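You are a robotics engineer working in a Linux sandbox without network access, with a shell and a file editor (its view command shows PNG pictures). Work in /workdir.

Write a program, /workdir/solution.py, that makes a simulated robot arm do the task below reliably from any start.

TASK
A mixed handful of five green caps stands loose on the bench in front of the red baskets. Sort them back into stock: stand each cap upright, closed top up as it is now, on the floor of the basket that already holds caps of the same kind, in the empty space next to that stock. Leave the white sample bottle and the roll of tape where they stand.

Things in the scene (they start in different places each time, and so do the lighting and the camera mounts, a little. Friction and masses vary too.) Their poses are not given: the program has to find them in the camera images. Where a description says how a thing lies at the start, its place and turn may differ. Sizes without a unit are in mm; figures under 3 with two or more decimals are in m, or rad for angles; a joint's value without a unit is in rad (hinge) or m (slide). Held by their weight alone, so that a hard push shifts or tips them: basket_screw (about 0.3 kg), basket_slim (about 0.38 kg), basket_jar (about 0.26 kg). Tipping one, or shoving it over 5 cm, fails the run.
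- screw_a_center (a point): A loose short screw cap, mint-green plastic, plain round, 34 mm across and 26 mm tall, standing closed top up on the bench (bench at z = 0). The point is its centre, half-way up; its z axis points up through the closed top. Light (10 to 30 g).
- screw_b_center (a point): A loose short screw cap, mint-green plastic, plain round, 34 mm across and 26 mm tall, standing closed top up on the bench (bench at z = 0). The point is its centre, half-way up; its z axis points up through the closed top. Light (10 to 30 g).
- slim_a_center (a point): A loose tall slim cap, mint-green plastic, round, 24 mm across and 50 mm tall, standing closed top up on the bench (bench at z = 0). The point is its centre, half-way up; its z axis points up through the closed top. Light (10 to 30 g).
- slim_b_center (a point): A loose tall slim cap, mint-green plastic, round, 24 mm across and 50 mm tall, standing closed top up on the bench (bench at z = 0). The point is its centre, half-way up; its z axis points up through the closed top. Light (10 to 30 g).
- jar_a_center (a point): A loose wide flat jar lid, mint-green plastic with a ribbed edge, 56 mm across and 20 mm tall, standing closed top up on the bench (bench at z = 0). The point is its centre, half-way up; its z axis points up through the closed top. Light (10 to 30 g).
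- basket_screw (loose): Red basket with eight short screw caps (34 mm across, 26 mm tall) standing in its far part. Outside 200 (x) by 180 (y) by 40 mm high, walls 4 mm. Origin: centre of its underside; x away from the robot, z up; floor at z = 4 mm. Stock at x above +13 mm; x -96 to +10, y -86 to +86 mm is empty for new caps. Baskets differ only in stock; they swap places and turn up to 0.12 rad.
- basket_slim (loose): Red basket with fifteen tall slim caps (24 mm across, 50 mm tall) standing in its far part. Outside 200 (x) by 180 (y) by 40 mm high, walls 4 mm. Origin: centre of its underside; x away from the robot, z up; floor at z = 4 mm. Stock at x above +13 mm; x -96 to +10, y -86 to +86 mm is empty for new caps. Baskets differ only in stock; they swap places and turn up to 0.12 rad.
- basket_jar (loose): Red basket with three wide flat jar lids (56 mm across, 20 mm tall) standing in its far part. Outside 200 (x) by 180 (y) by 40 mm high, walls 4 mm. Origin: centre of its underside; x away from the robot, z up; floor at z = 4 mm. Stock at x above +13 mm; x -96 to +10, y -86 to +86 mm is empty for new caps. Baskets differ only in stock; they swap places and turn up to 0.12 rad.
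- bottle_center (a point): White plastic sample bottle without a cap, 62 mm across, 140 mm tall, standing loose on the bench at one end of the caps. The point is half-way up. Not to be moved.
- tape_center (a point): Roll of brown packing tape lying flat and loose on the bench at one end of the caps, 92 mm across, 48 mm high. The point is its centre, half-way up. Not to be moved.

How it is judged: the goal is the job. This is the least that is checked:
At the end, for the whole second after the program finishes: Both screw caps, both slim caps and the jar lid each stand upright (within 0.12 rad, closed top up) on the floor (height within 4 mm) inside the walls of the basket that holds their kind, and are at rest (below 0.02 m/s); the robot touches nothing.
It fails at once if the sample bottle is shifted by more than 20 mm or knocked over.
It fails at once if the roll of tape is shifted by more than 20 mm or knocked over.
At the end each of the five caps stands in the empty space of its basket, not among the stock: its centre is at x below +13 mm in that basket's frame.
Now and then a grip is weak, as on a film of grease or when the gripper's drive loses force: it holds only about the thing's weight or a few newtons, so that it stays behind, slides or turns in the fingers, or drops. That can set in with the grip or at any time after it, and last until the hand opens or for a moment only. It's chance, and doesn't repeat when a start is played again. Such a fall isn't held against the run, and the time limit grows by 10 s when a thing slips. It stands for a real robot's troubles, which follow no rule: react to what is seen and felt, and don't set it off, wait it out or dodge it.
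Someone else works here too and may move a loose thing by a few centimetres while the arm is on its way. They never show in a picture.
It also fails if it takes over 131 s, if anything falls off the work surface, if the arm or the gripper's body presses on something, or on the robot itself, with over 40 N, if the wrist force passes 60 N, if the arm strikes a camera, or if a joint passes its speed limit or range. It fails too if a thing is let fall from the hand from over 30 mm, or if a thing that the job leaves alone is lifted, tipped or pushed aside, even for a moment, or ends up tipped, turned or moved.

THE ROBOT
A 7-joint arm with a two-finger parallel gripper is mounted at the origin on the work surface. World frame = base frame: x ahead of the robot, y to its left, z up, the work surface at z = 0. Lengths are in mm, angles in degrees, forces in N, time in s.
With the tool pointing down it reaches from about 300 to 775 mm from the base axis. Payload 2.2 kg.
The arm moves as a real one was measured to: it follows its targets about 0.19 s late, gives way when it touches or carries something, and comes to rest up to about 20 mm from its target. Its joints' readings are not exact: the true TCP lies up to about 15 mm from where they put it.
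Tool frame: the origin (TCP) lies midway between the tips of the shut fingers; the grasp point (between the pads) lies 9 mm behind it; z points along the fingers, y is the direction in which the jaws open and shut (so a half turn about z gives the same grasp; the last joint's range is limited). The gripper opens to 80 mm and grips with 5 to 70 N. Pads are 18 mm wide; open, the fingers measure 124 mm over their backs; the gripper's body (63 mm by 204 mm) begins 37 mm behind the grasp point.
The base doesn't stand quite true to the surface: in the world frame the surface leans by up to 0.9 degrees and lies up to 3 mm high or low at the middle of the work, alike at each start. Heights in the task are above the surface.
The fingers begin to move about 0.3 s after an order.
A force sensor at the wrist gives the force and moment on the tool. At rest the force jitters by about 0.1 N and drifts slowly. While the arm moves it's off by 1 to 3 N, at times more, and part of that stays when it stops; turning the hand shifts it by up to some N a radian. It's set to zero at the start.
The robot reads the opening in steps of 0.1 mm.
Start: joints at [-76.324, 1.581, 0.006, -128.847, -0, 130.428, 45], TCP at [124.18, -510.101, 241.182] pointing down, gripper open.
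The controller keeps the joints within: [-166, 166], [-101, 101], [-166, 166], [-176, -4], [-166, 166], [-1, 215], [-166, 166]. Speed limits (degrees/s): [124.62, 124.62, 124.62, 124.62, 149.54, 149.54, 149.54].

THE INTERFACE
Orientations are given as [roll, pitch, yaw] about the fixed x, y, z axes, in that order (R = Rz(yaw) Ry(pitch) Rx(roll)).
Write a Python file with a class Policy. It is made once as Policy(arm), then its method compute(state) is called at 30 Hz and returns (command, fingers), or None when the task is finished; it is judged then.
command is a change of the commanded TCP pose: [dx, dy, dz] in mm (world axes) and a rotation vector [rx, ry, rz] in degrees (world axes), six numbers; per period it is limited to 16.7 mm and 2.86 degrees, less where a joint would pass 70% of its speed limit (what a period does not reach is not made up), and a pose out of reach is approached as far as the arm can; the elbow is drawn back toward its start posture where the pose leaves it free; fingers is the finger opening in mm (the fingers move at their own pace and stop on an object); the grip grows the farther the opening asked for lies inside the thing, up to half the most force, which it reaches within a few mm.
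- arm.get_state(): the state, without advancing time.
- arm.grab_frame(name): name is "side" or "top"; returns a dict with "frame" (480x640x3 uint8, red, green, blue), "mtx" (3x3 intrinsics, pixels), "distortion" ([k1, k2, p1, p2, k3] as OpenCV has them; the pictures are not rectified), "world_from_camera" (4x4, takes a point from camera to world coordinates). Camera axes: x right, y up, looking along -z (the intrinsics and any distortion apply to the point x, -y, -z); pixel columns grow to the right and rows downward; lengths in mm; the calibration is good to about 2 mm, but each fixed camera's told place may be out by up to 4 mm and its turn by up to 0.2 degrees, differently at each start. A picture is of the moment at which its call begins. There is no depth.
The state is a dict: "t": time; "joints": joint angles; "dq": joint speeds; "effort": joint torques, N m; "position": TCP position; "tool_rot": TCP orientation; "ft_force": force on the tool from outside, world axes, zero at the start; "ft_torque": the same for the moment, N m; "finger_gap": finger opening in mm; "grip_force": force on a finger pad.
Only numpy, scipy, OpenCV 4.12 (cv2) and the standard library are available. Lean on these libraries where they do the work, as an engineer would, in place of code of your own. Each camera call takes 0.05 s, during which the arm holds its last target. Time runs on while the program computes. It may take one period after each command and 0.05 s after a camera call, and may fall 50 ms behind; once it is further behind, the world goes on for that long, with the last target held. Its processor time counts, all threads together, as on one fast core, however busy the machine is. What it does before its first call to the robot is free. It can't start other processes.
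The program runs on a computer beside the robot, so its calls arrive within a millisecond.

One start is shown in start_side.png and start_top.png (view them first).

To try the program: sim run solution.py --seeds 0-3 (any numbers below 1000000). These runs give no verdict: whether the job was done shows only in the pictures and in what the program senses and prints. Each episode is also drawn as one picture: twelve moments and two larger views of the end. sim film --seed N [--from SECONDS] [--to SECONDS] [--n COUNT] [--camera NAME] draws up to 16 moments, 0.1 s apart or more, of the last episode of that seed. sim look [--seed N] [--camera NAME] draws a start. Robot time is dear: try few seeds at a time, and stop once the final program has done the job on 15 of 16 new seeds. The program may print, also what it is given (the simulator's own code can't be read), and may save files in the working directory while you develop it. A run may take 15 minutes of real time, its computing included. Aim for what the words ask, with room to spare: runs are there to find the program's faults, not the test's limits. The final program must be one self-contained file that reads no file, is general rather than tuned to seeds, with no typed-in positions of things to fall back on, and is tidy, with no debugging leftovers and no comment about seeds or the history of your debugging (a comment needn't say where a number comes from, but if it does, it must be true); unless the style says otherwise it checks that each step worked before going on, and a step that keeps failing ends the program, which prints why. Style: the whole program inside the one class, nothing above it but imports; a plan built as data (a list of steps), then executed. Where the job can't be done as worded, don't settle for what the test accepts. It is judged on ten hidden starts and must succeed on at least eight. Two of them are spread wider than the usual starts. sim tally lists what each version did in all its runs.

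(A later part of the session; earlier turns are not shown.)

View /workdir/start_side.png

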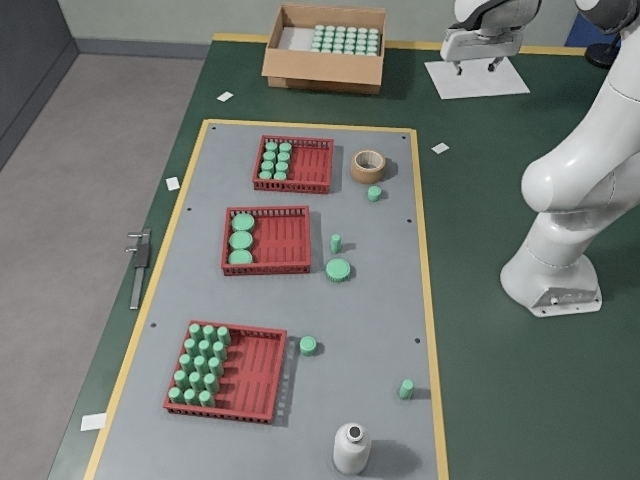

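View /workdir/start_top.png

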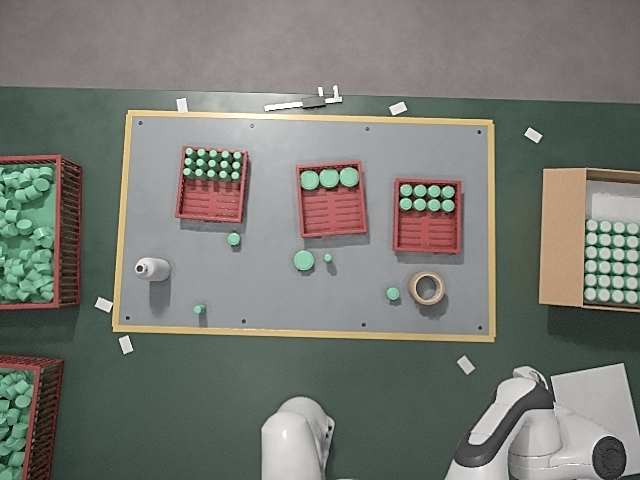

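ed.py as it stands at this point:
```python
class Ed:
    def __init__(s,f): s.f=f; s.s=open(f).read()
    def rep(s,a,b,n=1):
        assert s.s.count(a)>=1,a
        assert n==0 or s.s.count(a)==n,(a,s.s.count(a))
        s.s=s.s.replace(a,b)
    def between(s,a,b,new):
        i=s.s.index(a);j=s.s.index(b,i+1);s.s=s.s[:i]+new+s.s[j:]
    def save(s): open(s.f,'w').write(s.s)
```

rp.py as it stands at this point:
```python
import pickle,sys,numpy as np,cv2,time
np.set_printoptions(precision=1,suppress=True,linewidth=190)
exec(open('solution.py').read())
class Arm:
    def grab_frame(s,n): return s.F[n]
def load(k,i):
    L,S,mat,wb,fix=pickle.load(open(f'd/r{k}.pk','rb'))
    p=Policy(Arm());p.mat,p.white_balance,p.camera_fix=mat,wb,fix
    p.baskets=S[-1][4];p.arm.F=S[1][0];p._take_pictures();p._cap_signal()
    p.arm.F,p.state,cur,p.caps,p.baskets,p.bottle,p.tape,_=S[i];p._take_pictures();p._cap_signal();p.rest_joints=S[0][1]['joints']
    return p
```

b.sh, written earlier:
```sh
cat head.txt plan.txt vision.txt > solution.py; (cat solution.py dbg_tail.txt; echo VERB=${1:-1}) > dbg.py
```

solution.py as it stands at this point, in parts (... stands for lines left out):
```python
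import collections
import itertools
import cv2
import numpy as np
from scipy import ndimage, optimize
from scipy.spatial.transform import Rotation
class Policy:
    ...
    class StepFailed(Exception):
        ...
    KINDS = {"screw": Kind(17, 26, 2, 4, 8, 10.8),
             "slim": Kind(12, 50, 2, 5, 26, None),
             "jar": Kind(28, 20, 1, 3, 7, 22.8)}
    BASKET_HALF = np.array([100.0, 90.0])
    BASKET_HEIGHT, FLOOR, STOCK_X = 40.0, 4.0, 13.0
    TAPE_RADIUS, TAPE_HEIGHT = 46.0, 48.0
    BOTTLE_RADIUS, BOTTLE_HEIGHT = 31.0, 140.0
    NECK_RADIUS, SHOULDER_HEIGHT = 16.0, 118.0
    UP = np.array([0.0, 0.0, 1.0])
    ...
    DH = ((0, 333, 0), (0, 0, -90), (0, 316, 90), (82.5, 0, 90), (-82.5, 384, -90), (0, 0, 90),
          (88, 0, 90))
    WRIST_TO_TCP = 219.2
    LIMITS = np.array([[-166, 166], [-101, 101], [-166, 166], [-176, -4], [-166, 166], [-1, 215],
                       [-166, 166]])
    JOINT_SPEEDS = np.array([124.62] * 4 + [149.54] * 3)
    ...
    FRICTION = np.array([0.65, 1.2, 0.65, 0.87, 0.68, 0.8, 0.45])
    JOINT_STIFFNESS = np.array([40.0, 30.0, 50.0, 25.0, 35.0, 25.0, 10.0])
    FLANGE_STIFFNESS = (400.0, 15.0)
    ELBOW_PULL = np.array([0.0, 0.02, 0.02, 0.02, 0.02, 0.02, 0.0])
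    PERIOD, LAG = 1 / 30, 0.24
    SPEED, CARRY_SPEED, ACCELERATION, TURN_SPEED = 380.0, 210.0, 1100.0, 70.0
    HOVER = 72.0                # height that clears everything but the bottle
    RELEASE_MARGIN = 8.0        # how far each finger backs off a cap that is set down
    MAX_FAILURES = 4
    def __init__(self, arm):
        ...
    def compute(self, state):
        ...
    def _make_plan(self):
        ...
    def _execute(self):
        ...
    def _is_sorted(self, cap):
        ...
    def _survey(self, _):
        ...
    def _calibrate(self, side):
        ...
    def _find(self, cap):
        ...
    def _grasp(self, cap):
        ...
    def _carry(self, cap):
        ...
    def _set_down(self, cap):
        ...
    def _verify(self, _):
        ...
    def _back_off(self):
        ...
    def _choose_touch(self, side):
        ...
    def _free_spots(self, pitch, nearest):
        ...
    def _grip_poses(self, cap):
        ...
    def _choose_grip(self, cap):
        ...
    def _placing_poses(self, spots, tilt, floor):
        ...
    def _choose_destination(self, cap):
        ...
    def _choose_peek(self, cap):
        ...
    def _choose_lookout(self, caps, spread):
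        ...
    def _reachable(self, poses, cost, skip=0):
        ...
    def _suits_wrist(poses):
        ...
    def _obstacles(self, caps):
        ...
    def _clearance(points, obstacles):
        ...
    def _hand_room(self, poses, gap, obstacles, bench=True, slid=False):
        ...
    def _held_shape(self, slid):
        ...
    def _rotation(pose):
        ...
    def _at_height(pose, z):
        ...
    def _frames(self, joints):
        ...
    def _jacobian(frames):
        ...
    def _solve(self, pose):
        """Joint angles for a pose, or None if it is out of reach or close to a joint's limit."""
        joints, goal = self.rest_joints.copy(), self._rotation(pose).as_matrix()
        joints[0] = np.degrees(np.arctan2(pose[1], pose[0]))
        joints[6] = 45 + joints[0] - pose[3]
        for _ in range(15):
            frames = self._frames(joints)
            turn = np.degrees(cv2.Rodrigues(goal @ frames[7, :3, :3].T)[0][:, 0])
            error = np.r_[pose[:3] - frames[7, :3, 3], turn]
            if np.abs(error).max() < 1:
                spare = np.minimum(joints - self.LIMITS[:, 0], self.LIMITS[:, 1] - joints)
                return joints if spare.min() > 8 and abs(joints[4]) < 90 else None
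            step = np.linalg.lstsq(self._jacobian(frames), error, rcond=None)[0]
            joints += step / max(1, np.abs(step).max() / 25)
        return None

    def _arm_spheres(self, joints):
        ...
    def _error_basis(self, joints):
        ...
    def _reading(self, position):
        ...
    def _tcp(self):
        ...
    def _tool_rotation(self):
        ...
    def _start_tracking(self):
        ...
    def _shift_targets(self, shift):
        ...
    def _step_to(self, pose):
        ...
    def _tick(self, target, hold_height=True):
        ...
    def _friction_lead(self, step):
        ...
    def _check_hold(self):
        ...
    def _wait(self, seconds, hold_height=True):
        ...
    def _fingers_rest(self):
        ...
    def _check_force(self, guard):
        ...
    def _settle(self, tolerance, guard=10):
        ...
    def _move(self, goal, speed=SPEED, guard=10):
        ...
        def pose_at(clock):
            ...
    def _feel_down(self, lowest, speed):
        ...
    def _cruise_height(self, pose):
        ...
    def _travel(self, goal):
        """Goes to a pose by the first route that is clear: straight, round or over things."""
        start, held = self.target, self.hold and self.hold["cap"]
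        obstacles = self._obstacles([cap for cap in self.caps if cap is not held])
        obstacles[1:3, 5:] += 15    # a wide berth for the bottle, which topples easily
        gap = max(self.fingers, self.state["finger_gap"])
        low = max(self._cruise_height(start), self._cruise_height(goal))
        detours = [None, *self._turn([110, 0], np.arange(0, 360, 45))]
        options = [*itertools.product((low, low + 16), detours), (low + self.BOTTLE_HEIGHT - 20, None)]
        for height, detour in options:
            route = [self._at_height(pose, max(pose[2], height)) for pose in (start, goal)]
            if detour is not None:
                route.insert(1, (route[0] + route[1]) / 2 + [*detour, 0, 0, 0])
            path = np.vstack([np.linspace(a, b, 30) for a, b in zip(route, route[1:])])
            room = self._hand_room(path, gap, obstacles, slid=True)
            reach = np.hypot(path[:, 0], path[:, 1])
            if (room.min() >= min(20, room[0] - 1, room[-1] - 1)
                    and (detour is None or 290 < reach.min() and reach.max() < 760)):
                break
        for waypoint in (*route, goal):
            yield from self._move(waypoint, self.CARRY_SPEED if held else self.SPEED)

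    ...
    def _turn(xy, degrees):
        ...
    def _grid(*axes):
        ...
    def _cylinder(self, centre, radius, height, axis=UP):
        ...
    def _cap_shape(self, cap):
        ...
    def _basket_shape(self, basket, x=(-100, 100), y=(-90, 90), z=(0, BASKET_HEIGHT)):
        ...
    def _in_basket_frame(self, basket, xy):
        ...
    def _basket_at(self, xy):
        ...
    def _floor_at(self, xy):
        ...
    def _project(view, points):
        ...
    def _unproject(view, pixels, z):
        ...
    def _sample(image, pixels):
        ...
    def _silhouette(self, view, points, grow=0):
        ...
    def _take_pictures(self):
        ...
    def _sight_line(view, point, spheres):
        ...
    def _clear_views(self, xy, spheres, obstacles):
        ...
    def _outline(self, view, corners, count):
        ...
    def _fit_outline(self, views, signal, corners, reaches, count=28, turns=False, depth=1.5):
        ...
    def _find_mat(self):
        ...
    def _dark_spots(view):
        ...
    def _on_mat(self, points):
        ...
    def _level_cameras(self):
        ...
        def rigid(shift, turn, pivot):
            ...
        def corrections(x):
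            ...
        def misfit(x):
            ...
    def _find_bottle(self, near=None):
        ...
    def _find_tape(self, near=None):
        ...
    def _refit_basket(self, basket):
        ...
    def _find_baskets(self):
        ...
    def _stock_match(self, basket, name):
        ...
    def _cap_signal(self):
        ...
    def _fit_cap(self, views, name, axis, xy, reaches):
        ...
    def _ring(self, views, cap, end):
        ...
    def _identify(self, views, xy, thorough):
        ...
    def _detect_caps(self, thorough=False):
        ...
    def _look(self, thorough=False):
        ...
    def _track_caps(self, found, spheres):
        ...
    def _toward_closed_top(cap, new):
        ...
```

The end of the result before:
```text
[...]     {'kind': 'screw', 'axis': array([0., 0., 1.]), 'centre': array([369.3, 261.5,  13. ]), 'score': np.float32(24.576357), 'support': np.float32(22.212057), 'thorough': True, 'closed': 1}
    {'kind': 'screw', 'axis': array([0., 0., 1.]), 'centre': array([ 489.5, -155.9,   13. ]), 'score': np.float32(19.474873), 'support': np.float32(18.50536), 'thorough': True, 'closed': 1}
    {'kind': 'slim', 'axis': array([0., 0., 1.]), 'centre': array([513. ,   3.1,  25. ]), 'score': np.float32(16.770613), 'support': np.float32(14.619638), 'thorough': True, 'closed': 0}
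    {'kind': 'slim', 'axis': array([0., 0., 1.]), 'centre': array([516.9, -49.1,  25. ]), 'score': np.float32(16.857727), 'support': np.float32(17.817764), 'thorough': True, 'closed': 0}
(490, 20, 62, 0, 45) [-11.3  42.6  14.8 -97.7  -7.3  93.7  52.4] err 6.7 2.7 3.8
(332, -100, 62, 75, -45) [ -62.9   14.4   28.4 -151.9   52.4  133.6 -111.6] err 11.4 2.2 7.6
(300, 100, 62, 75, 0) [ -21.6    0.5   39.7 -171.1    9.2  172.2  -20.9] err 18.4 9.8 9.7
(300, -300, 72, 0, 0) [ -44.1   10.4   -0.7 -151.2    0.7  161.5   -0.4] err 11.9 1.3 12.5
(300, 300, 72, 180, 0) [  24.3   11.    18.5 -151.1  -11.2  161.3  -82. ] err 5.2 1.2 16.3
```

```bash
cd /workdir; python3 - <<'E'
from ed import Ed
e=Ed('plan.txt')
e.rep("spare.min() > 8","spare.min() > 4")
e.between("        detours = [None","        for waypoint in (*route",'''        middle = (start + goal) / 2
        bearing = np.degrees(np.arctan2(start[1], start[0]) + np.arctan2(goal[1], goal[0])) / 2
        round_base = self._turn([max(np.hypot(*middle[:2]), 420), 0], bearing)
        vias = [None, round_base, *(middle[:2] + self._turn([110, 0], np.arange(0, 360, 45)))]
        for height, via in itertools.product((low, low + 16, low + self.BOTTLE_HEIGHT - 20), vias):
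            route = [self._at_height(pose, max(pose[2], height)) for pose in (start, goal)]
            if via is not None:
                route.insert(1, np.r_[via, (route[0] + route[1])[2:] / 2])
            path = np.vstack([np.linspace(a, b, 30) for a, b in zip(route, route[1:])])
            room = self._hand_room(path, gap, obstacles, slid=True)
            reach = np.hypot(path[:, 0], path[:, 1])
            if (room.min() >= min(20, room[0] - 1, room[-1] - 1)
                    and reach.min() >= min(320, reach[0] - 10, reach[-1] - 10)
                    and reach.max() <= max(740, reach[0], reach[-1])):
                break
        else:
            raise self.StepFailed("no clear route was found")
''')
e.save()
E
sh b.sh 0; sim run dbg.py --seeds 1,2,4,5,6,7
```

```text
seed 1: ran (90.47 s, 1.34 s of it while the program computed)
  peaks (forces smoothed over 0.04 s; joint_speed as a share of its limit): {'wrist_N': 19.61, 'joint_speed': 0.54}
  printed:
    0.0-0.1 _survey  bottle [490.6 394. ] screw 1[ 458.3 -314.7] screw 2[566.7 334. ] slim 1[505.5  27. ] slim 2[474.5 114.5] jar 1[ 496.5 -184.3]
    86.5-88.2 _verify  screw 1[-44.1 -36.7]d[3.  1.1] screw 2[-45.6  24.7]d[1.4 2.3] slim 1[-41.2 -36.1]d[ 0.8 -0.1] slim 2[-44.1  33.4]d[-2.1 -2.5] jar 1[-42.2  -0.2]d[-0.2 -0.2]
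    88.2 s: all five caps stand in their baskets.
    log 381_36
seed 2: ran (88.53 s, 0.59 s of it while the program computed)
  peaks (forces smoothed over 0.04 s; joint_speed as a share of its limit): {'wrist_N': 13.91, 'joint_speed': 0.53}; upsets: ['screw_a was moved 19 mm at 8.7 s']
  printed:
    0.0-0.1 _survey  bottle [ 286.3 -281.7] screw 1[459.7  88.3] screw 2[578.2  42.5] slim 1[ 363.5 -347.9] slim 2[287.1 319.9] jar 1[ 421.8 -241.6]
    85.2-86.9 _verify  screw 1[-40.6 -23.6]d[1.4 0.3] screw 2[-39.6  36.6]d[2.5 0.3] slim 1[-39.2  33.4]d[ 2.5 -2.9] slim 2[-42.9 -33.9]d[-0.7  2.2] jar 1[-40.4  -1.9]d[ 1.5 -2. ]
    86.9 s: all five caps stand in their baskets.
    log 391_18
seed 4: ran (83.29 s, 0.53 s of it while the program computed)
  peaks (forces smoothed over 0.04 s; joint_speed as a share of its limit): {'wrist_N': 14.55, 'joint_speed': 0.53}
  printed:
    0.0-0.1 _survey  bottle [ 401.5 -377.9] screw 1[369.5 261.5] screw 2[ 489.5 -155.7] slim 1[517.4 -47.3] slim 2[513.5   3.6] jar 1[410.4 163. ]
    80.2-81.7 _verify  screw 1[-42.8 -25.3]d[ 3.  -4.2] screw 2[-43.8  35.1]d[ 2.1 -3.7] slim 1[-42.5 -36.9]d[-0.6 -0.9] slim 2[-41.4  36. ]d[ 0.6 -0.1] jar 1[-41.3  -2.2]d[ 0.7 -2.2]
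    81.7 s: all five caps stand in their baskets.
    log 382_49
seed 5: ran (91.67 s, 1.03 s of it while the program computed)
  peaks (forces smoothed over 0.04 s; joint_speed as a share of its limit): {'wrist_N': 10.76, 'joint_speed': 0.53}
  printed:
    0.0-0.1 _survey  bottle [ 324.  -268.6] screw 1[513.8  33.4] screw 2[ 465.6 -221.2] slim 1[416.   75.2] slim 2[ 370.1 -322.7] jar 1[312.7 367.7]
    46.3 s: carry screw 1 failed: the cap slipped out of the fingers
    88.3-90.0 _verify  screw 1[-41.2  11.5]d[ 0.8 -0.6] screw 2[-41.2 -38.4]d[ 0.6 -2.4] slim 1[-42.  -35.1]d[0.1 0.9] slim 2[-41.7  36.9]d[0.4 0.9] jar 1[-41.   -0.1]d[ 1.  -0.1]
    90.0 s: all five caps stand in their baskets.
    log 390_24
seed 6: ran (84.74 s, 0.31 s of it while the program computed)
  peaks (forces smoothed over 0.04 s; joint_speed as a share of its limit): {'wrist_N': 14.92, 'joint_speed': 0.54}
  printed:
    0.0-0.1 _survey  bottle [289.6 386.2] screw 1[422.5 191.1] screw 2[ 453.4 -201.5] slim 1[503.5 156.6] slim 2[ 391.6 -171.9] jar 1[444.7  37.4]
    81.6-83.2 _verify  screw 1[-42.7  10.2]d[-0.7 -1.8] screw 2[-41.5 -38.4]d[ 0.4 -2.5] slim 1[-42.3 -35.2]d[-0.2  0.8] slim 2[-41.6  35.5]d[ 0.4 -0.6] jar 1[-38.6  -4.3]d[ 3.8 -4. ]
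    83.2 s: all five caps stand in their baskets.
    log 418_50
seed 7: ran (84.71 s, 0.34 s of it while the program computed)
  peaks (forces smoothed over 0.04 s; joint_speed as a share of its limit): {'wrist_N': 16.32, 'joint_speed': 0.52}
  printed:
    0.0-0.1 _survey  bottle [ 445.6 -365. ] screw 1[457.6  19.7] screw 2[545.  -66.4] slim 1[ 511.  -171.6] slim 2[ 491.2 -106.5] jar 1[468.  216.9]
    81.2-83.1 _verify  screw 1[-39.   22.3]d[ 2.9 -1.9] screw 2[-40.2 -37.3]d[ 1.7 -1.4] slim 1[-41.4  33.4]d[ 0.8 -2.5] slim 2[-41.4 -38.4]d[ 0.8 -2.3] jar 1[-39.9  -0.9]d[ 2. -1.]
    83.1 s: all five caps stand in their baskets.
    log 378_45
seed 1 drawn, picture: /workdir/pics/film_22_1.png
seed 2 drawn, picture: /workdir/pics/film_22_2.png
seed 4 drawn, picture: /workdir/pics/film_22_4.png
seed 5 drawn, picture: /workdir/pics/film_22_5.png
seed 6 drawn, picture: /workdir/pics/film_22_6.png
seed 7 drawn, picture: /workdir/pics/film_22_7.png
6 run
```

View /workdir/pics/film_22_5.png

```bash
cd /workdir; cat > chk.py <<'E'
from rp import *
for k in sys.argv[1:]:
    L,S=pickle.load(open(f'd/r{k}.pk','rb'))[:2]
    a=load(k,1 if len(S[1][4]) else 2);b=load(k,-1)
    a0=load(k,2)
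    a0.arm.F=S[1][0];a0._take_pictures()
    B0={n:a0._refit_basket(v) for n,v in a0.baskets.items()};B1={n:b._refit_basket(v) for n,v in b.baskets.items()}
    used=np.max([[np.abs(s[4][n]-B0[n]).max() for n in B0] for s in S[2:]],axis=0)
    bt=max(np.abs(s[5]-S[2][5]).max() for s in S[2:]);tp=max(np.abs(s[6]-S[2][6]).max() for s in S[2:])
    # least room of the real hand round bottle and tape
    p=b;O=p._obstacles([])[:3];m=[]
    for l in L[::3]:
        F=p._frames(l[14:21])[7];from scipy.spatial.transform import Rotation as R
        e=R.from_matrix(F[:3,:3]).as_euler('xyz',degrees=True);pose=np.r_[l[6:9],e[2],e[1]][None]
        m.append([p._hand_room(pose,l[12],o,bench=False)[0] for o in(O[:1],O[1:])])
    weak=[round(float(l[0]),1) for l,n in zip(L[1:],L[:-1]) if n[13]>28>=l[13] and l[12]>20 and abs(l[8]-l[3])>-1 and L[min(np.searchsorted(L[:,0],l[0]+.3),len(L)-1),12]<l[12]+2]
    print(k,'basket moved',[float(np.abs(B1[n]-B0[n]).max().round(1)) for n in B0],'est dev',used,'bottle/tape dev %.1f %.1f'%(bt,tp),'room tape/bottle',np.min(m,0),'Fjump %.0f'%np.abs(L[3:,9:12]-L[:-3,9:12]).max(),'weak',weak)
E
python3 chk.py 381_36 391_18 382_49 390_24 418_50 378_45
cat > pads.py <<'E'
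from rp import *
from scipy.spatial.transform import Rotation as R
rows=[]
for k in sys.argv[1:]:
    S=pickle.load(open(f'd/r{k}.pk','rb'))[1];row=[]
    for i in(2,3,4):
        p=load(k,i);v=p.views['side'];tcp=S[i][7]
        pads=tcp+p._tool_rotation().apply(p._grid((-9,9),(-7.6,7.6),(-18,0)));sh,f=p._fit_outline([v],'dark',pads,(24,5,1.2));pads[:,:2]+=sh[:2]
        u=p._project(v,pads);c=u.mean(0).round().astype(int)
        im=cv2.resize(v['frame'][c[1]-15:c[1]+15,c[0]-15:c[0]+15,::-1],None,fx=10,fy=10,interpolation=cv2.INTER_CUBIC)
        cv2.polylines(im,[cv2.convexHull(((u-c+15.5)*10).astype(np.int32))],True,(0,0,255));cv2.putText(im,'%d'%np.median(f),(5,25),0,.8,(0,255,255));row.append(im)
    rows.append(np.vstack(row))
cv2.imwrite('a.png',np.hstack(rows))
E
python3 pads.py 381_36 391_18 382_49 390_24 418_50 378_45
```

View /workdir/a.png

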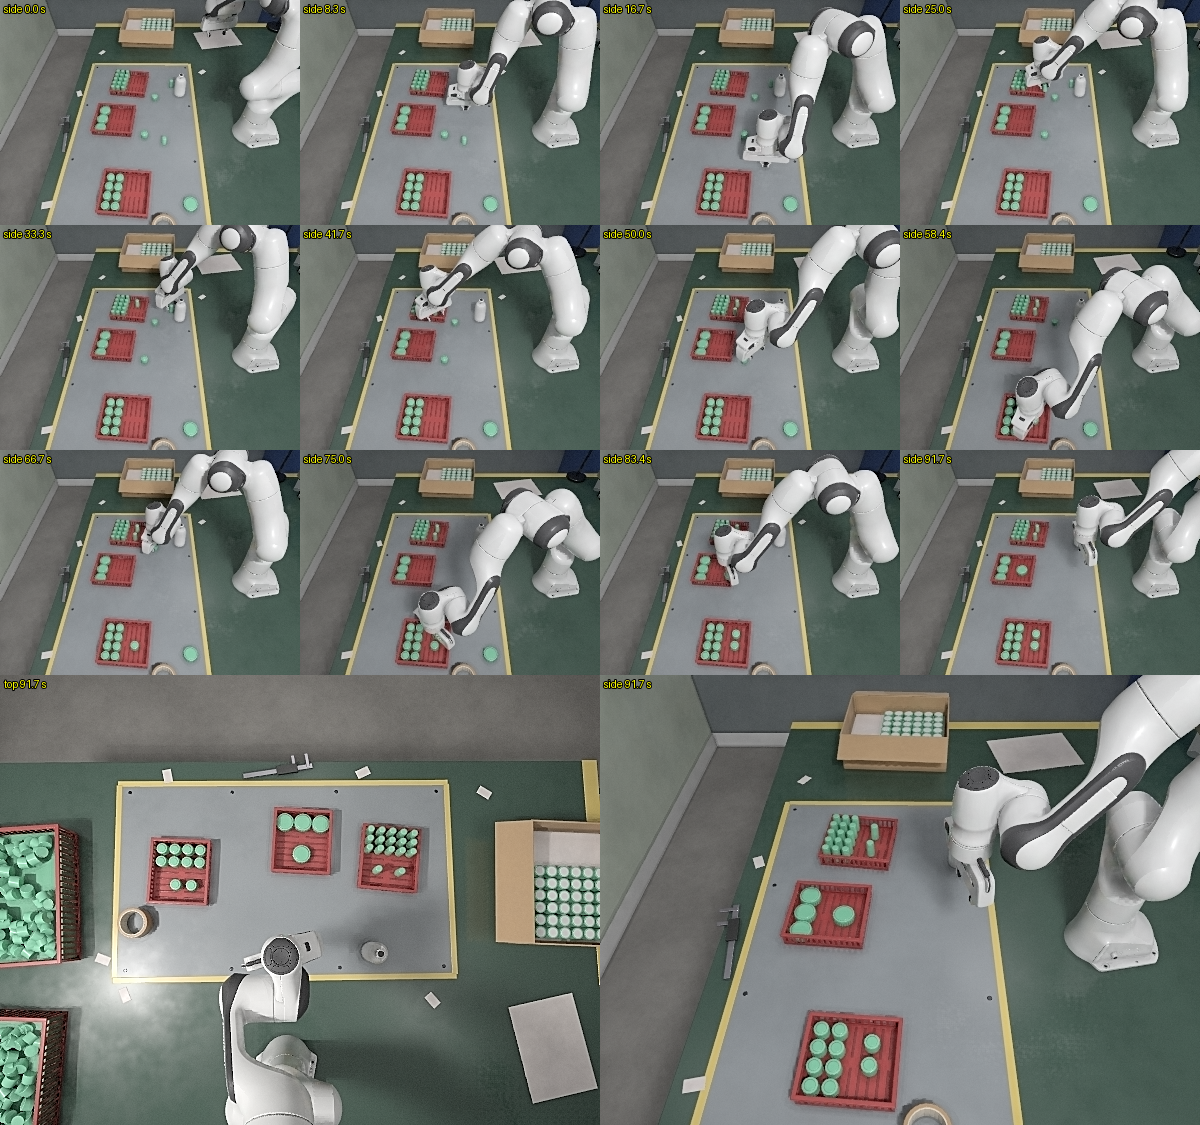

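```text
381_36 basket moved [1.0, 4.0, 0.0] est dev [0. 5. 0.] bottle/tape dev 0.0 0.5 room tape/bottle [25.7 20.7] Fjump 14 weak [22.5]
391_18 basket moved [0.0, 0.4, 0.0] est dev [0. 0. 0.] bottle/tape dev 0.0 0.5 room tape/bottle [36.  28.5] Fjump 15 weak [68.9, 80.9]
382_49 basket moved [1.0, 4.0, 1.0] est dev [0. 4. 0.] bottle/tape dev 0.0 0.5 room tape/bottle [49.8 45.4] Fjump 61 weak []
390_24 basket moved [0.0, 0.0, 0.0] est dev [0. 0. 0.] bottle/tape dev 0.0 0.0 room tape/bottle [53.  12.6] Fjump 18 weak [35.7, 45.9]
418_50 basket moved [3.0, 0.0, 0.0] est dev [0. 0. 0.] bottle/tape dev 0.0 2.0 room tape/bottle [70.2 23.6] Fjump 19 weak [34.6, 45.0]
378_45 basket moved [0.0, 0.0, 1.0] est dev [0. 0. 0.] bottle/tape dev 0.0 2.0 room tape/bottle [35.8 70.9] Fjump 17 weak []
```

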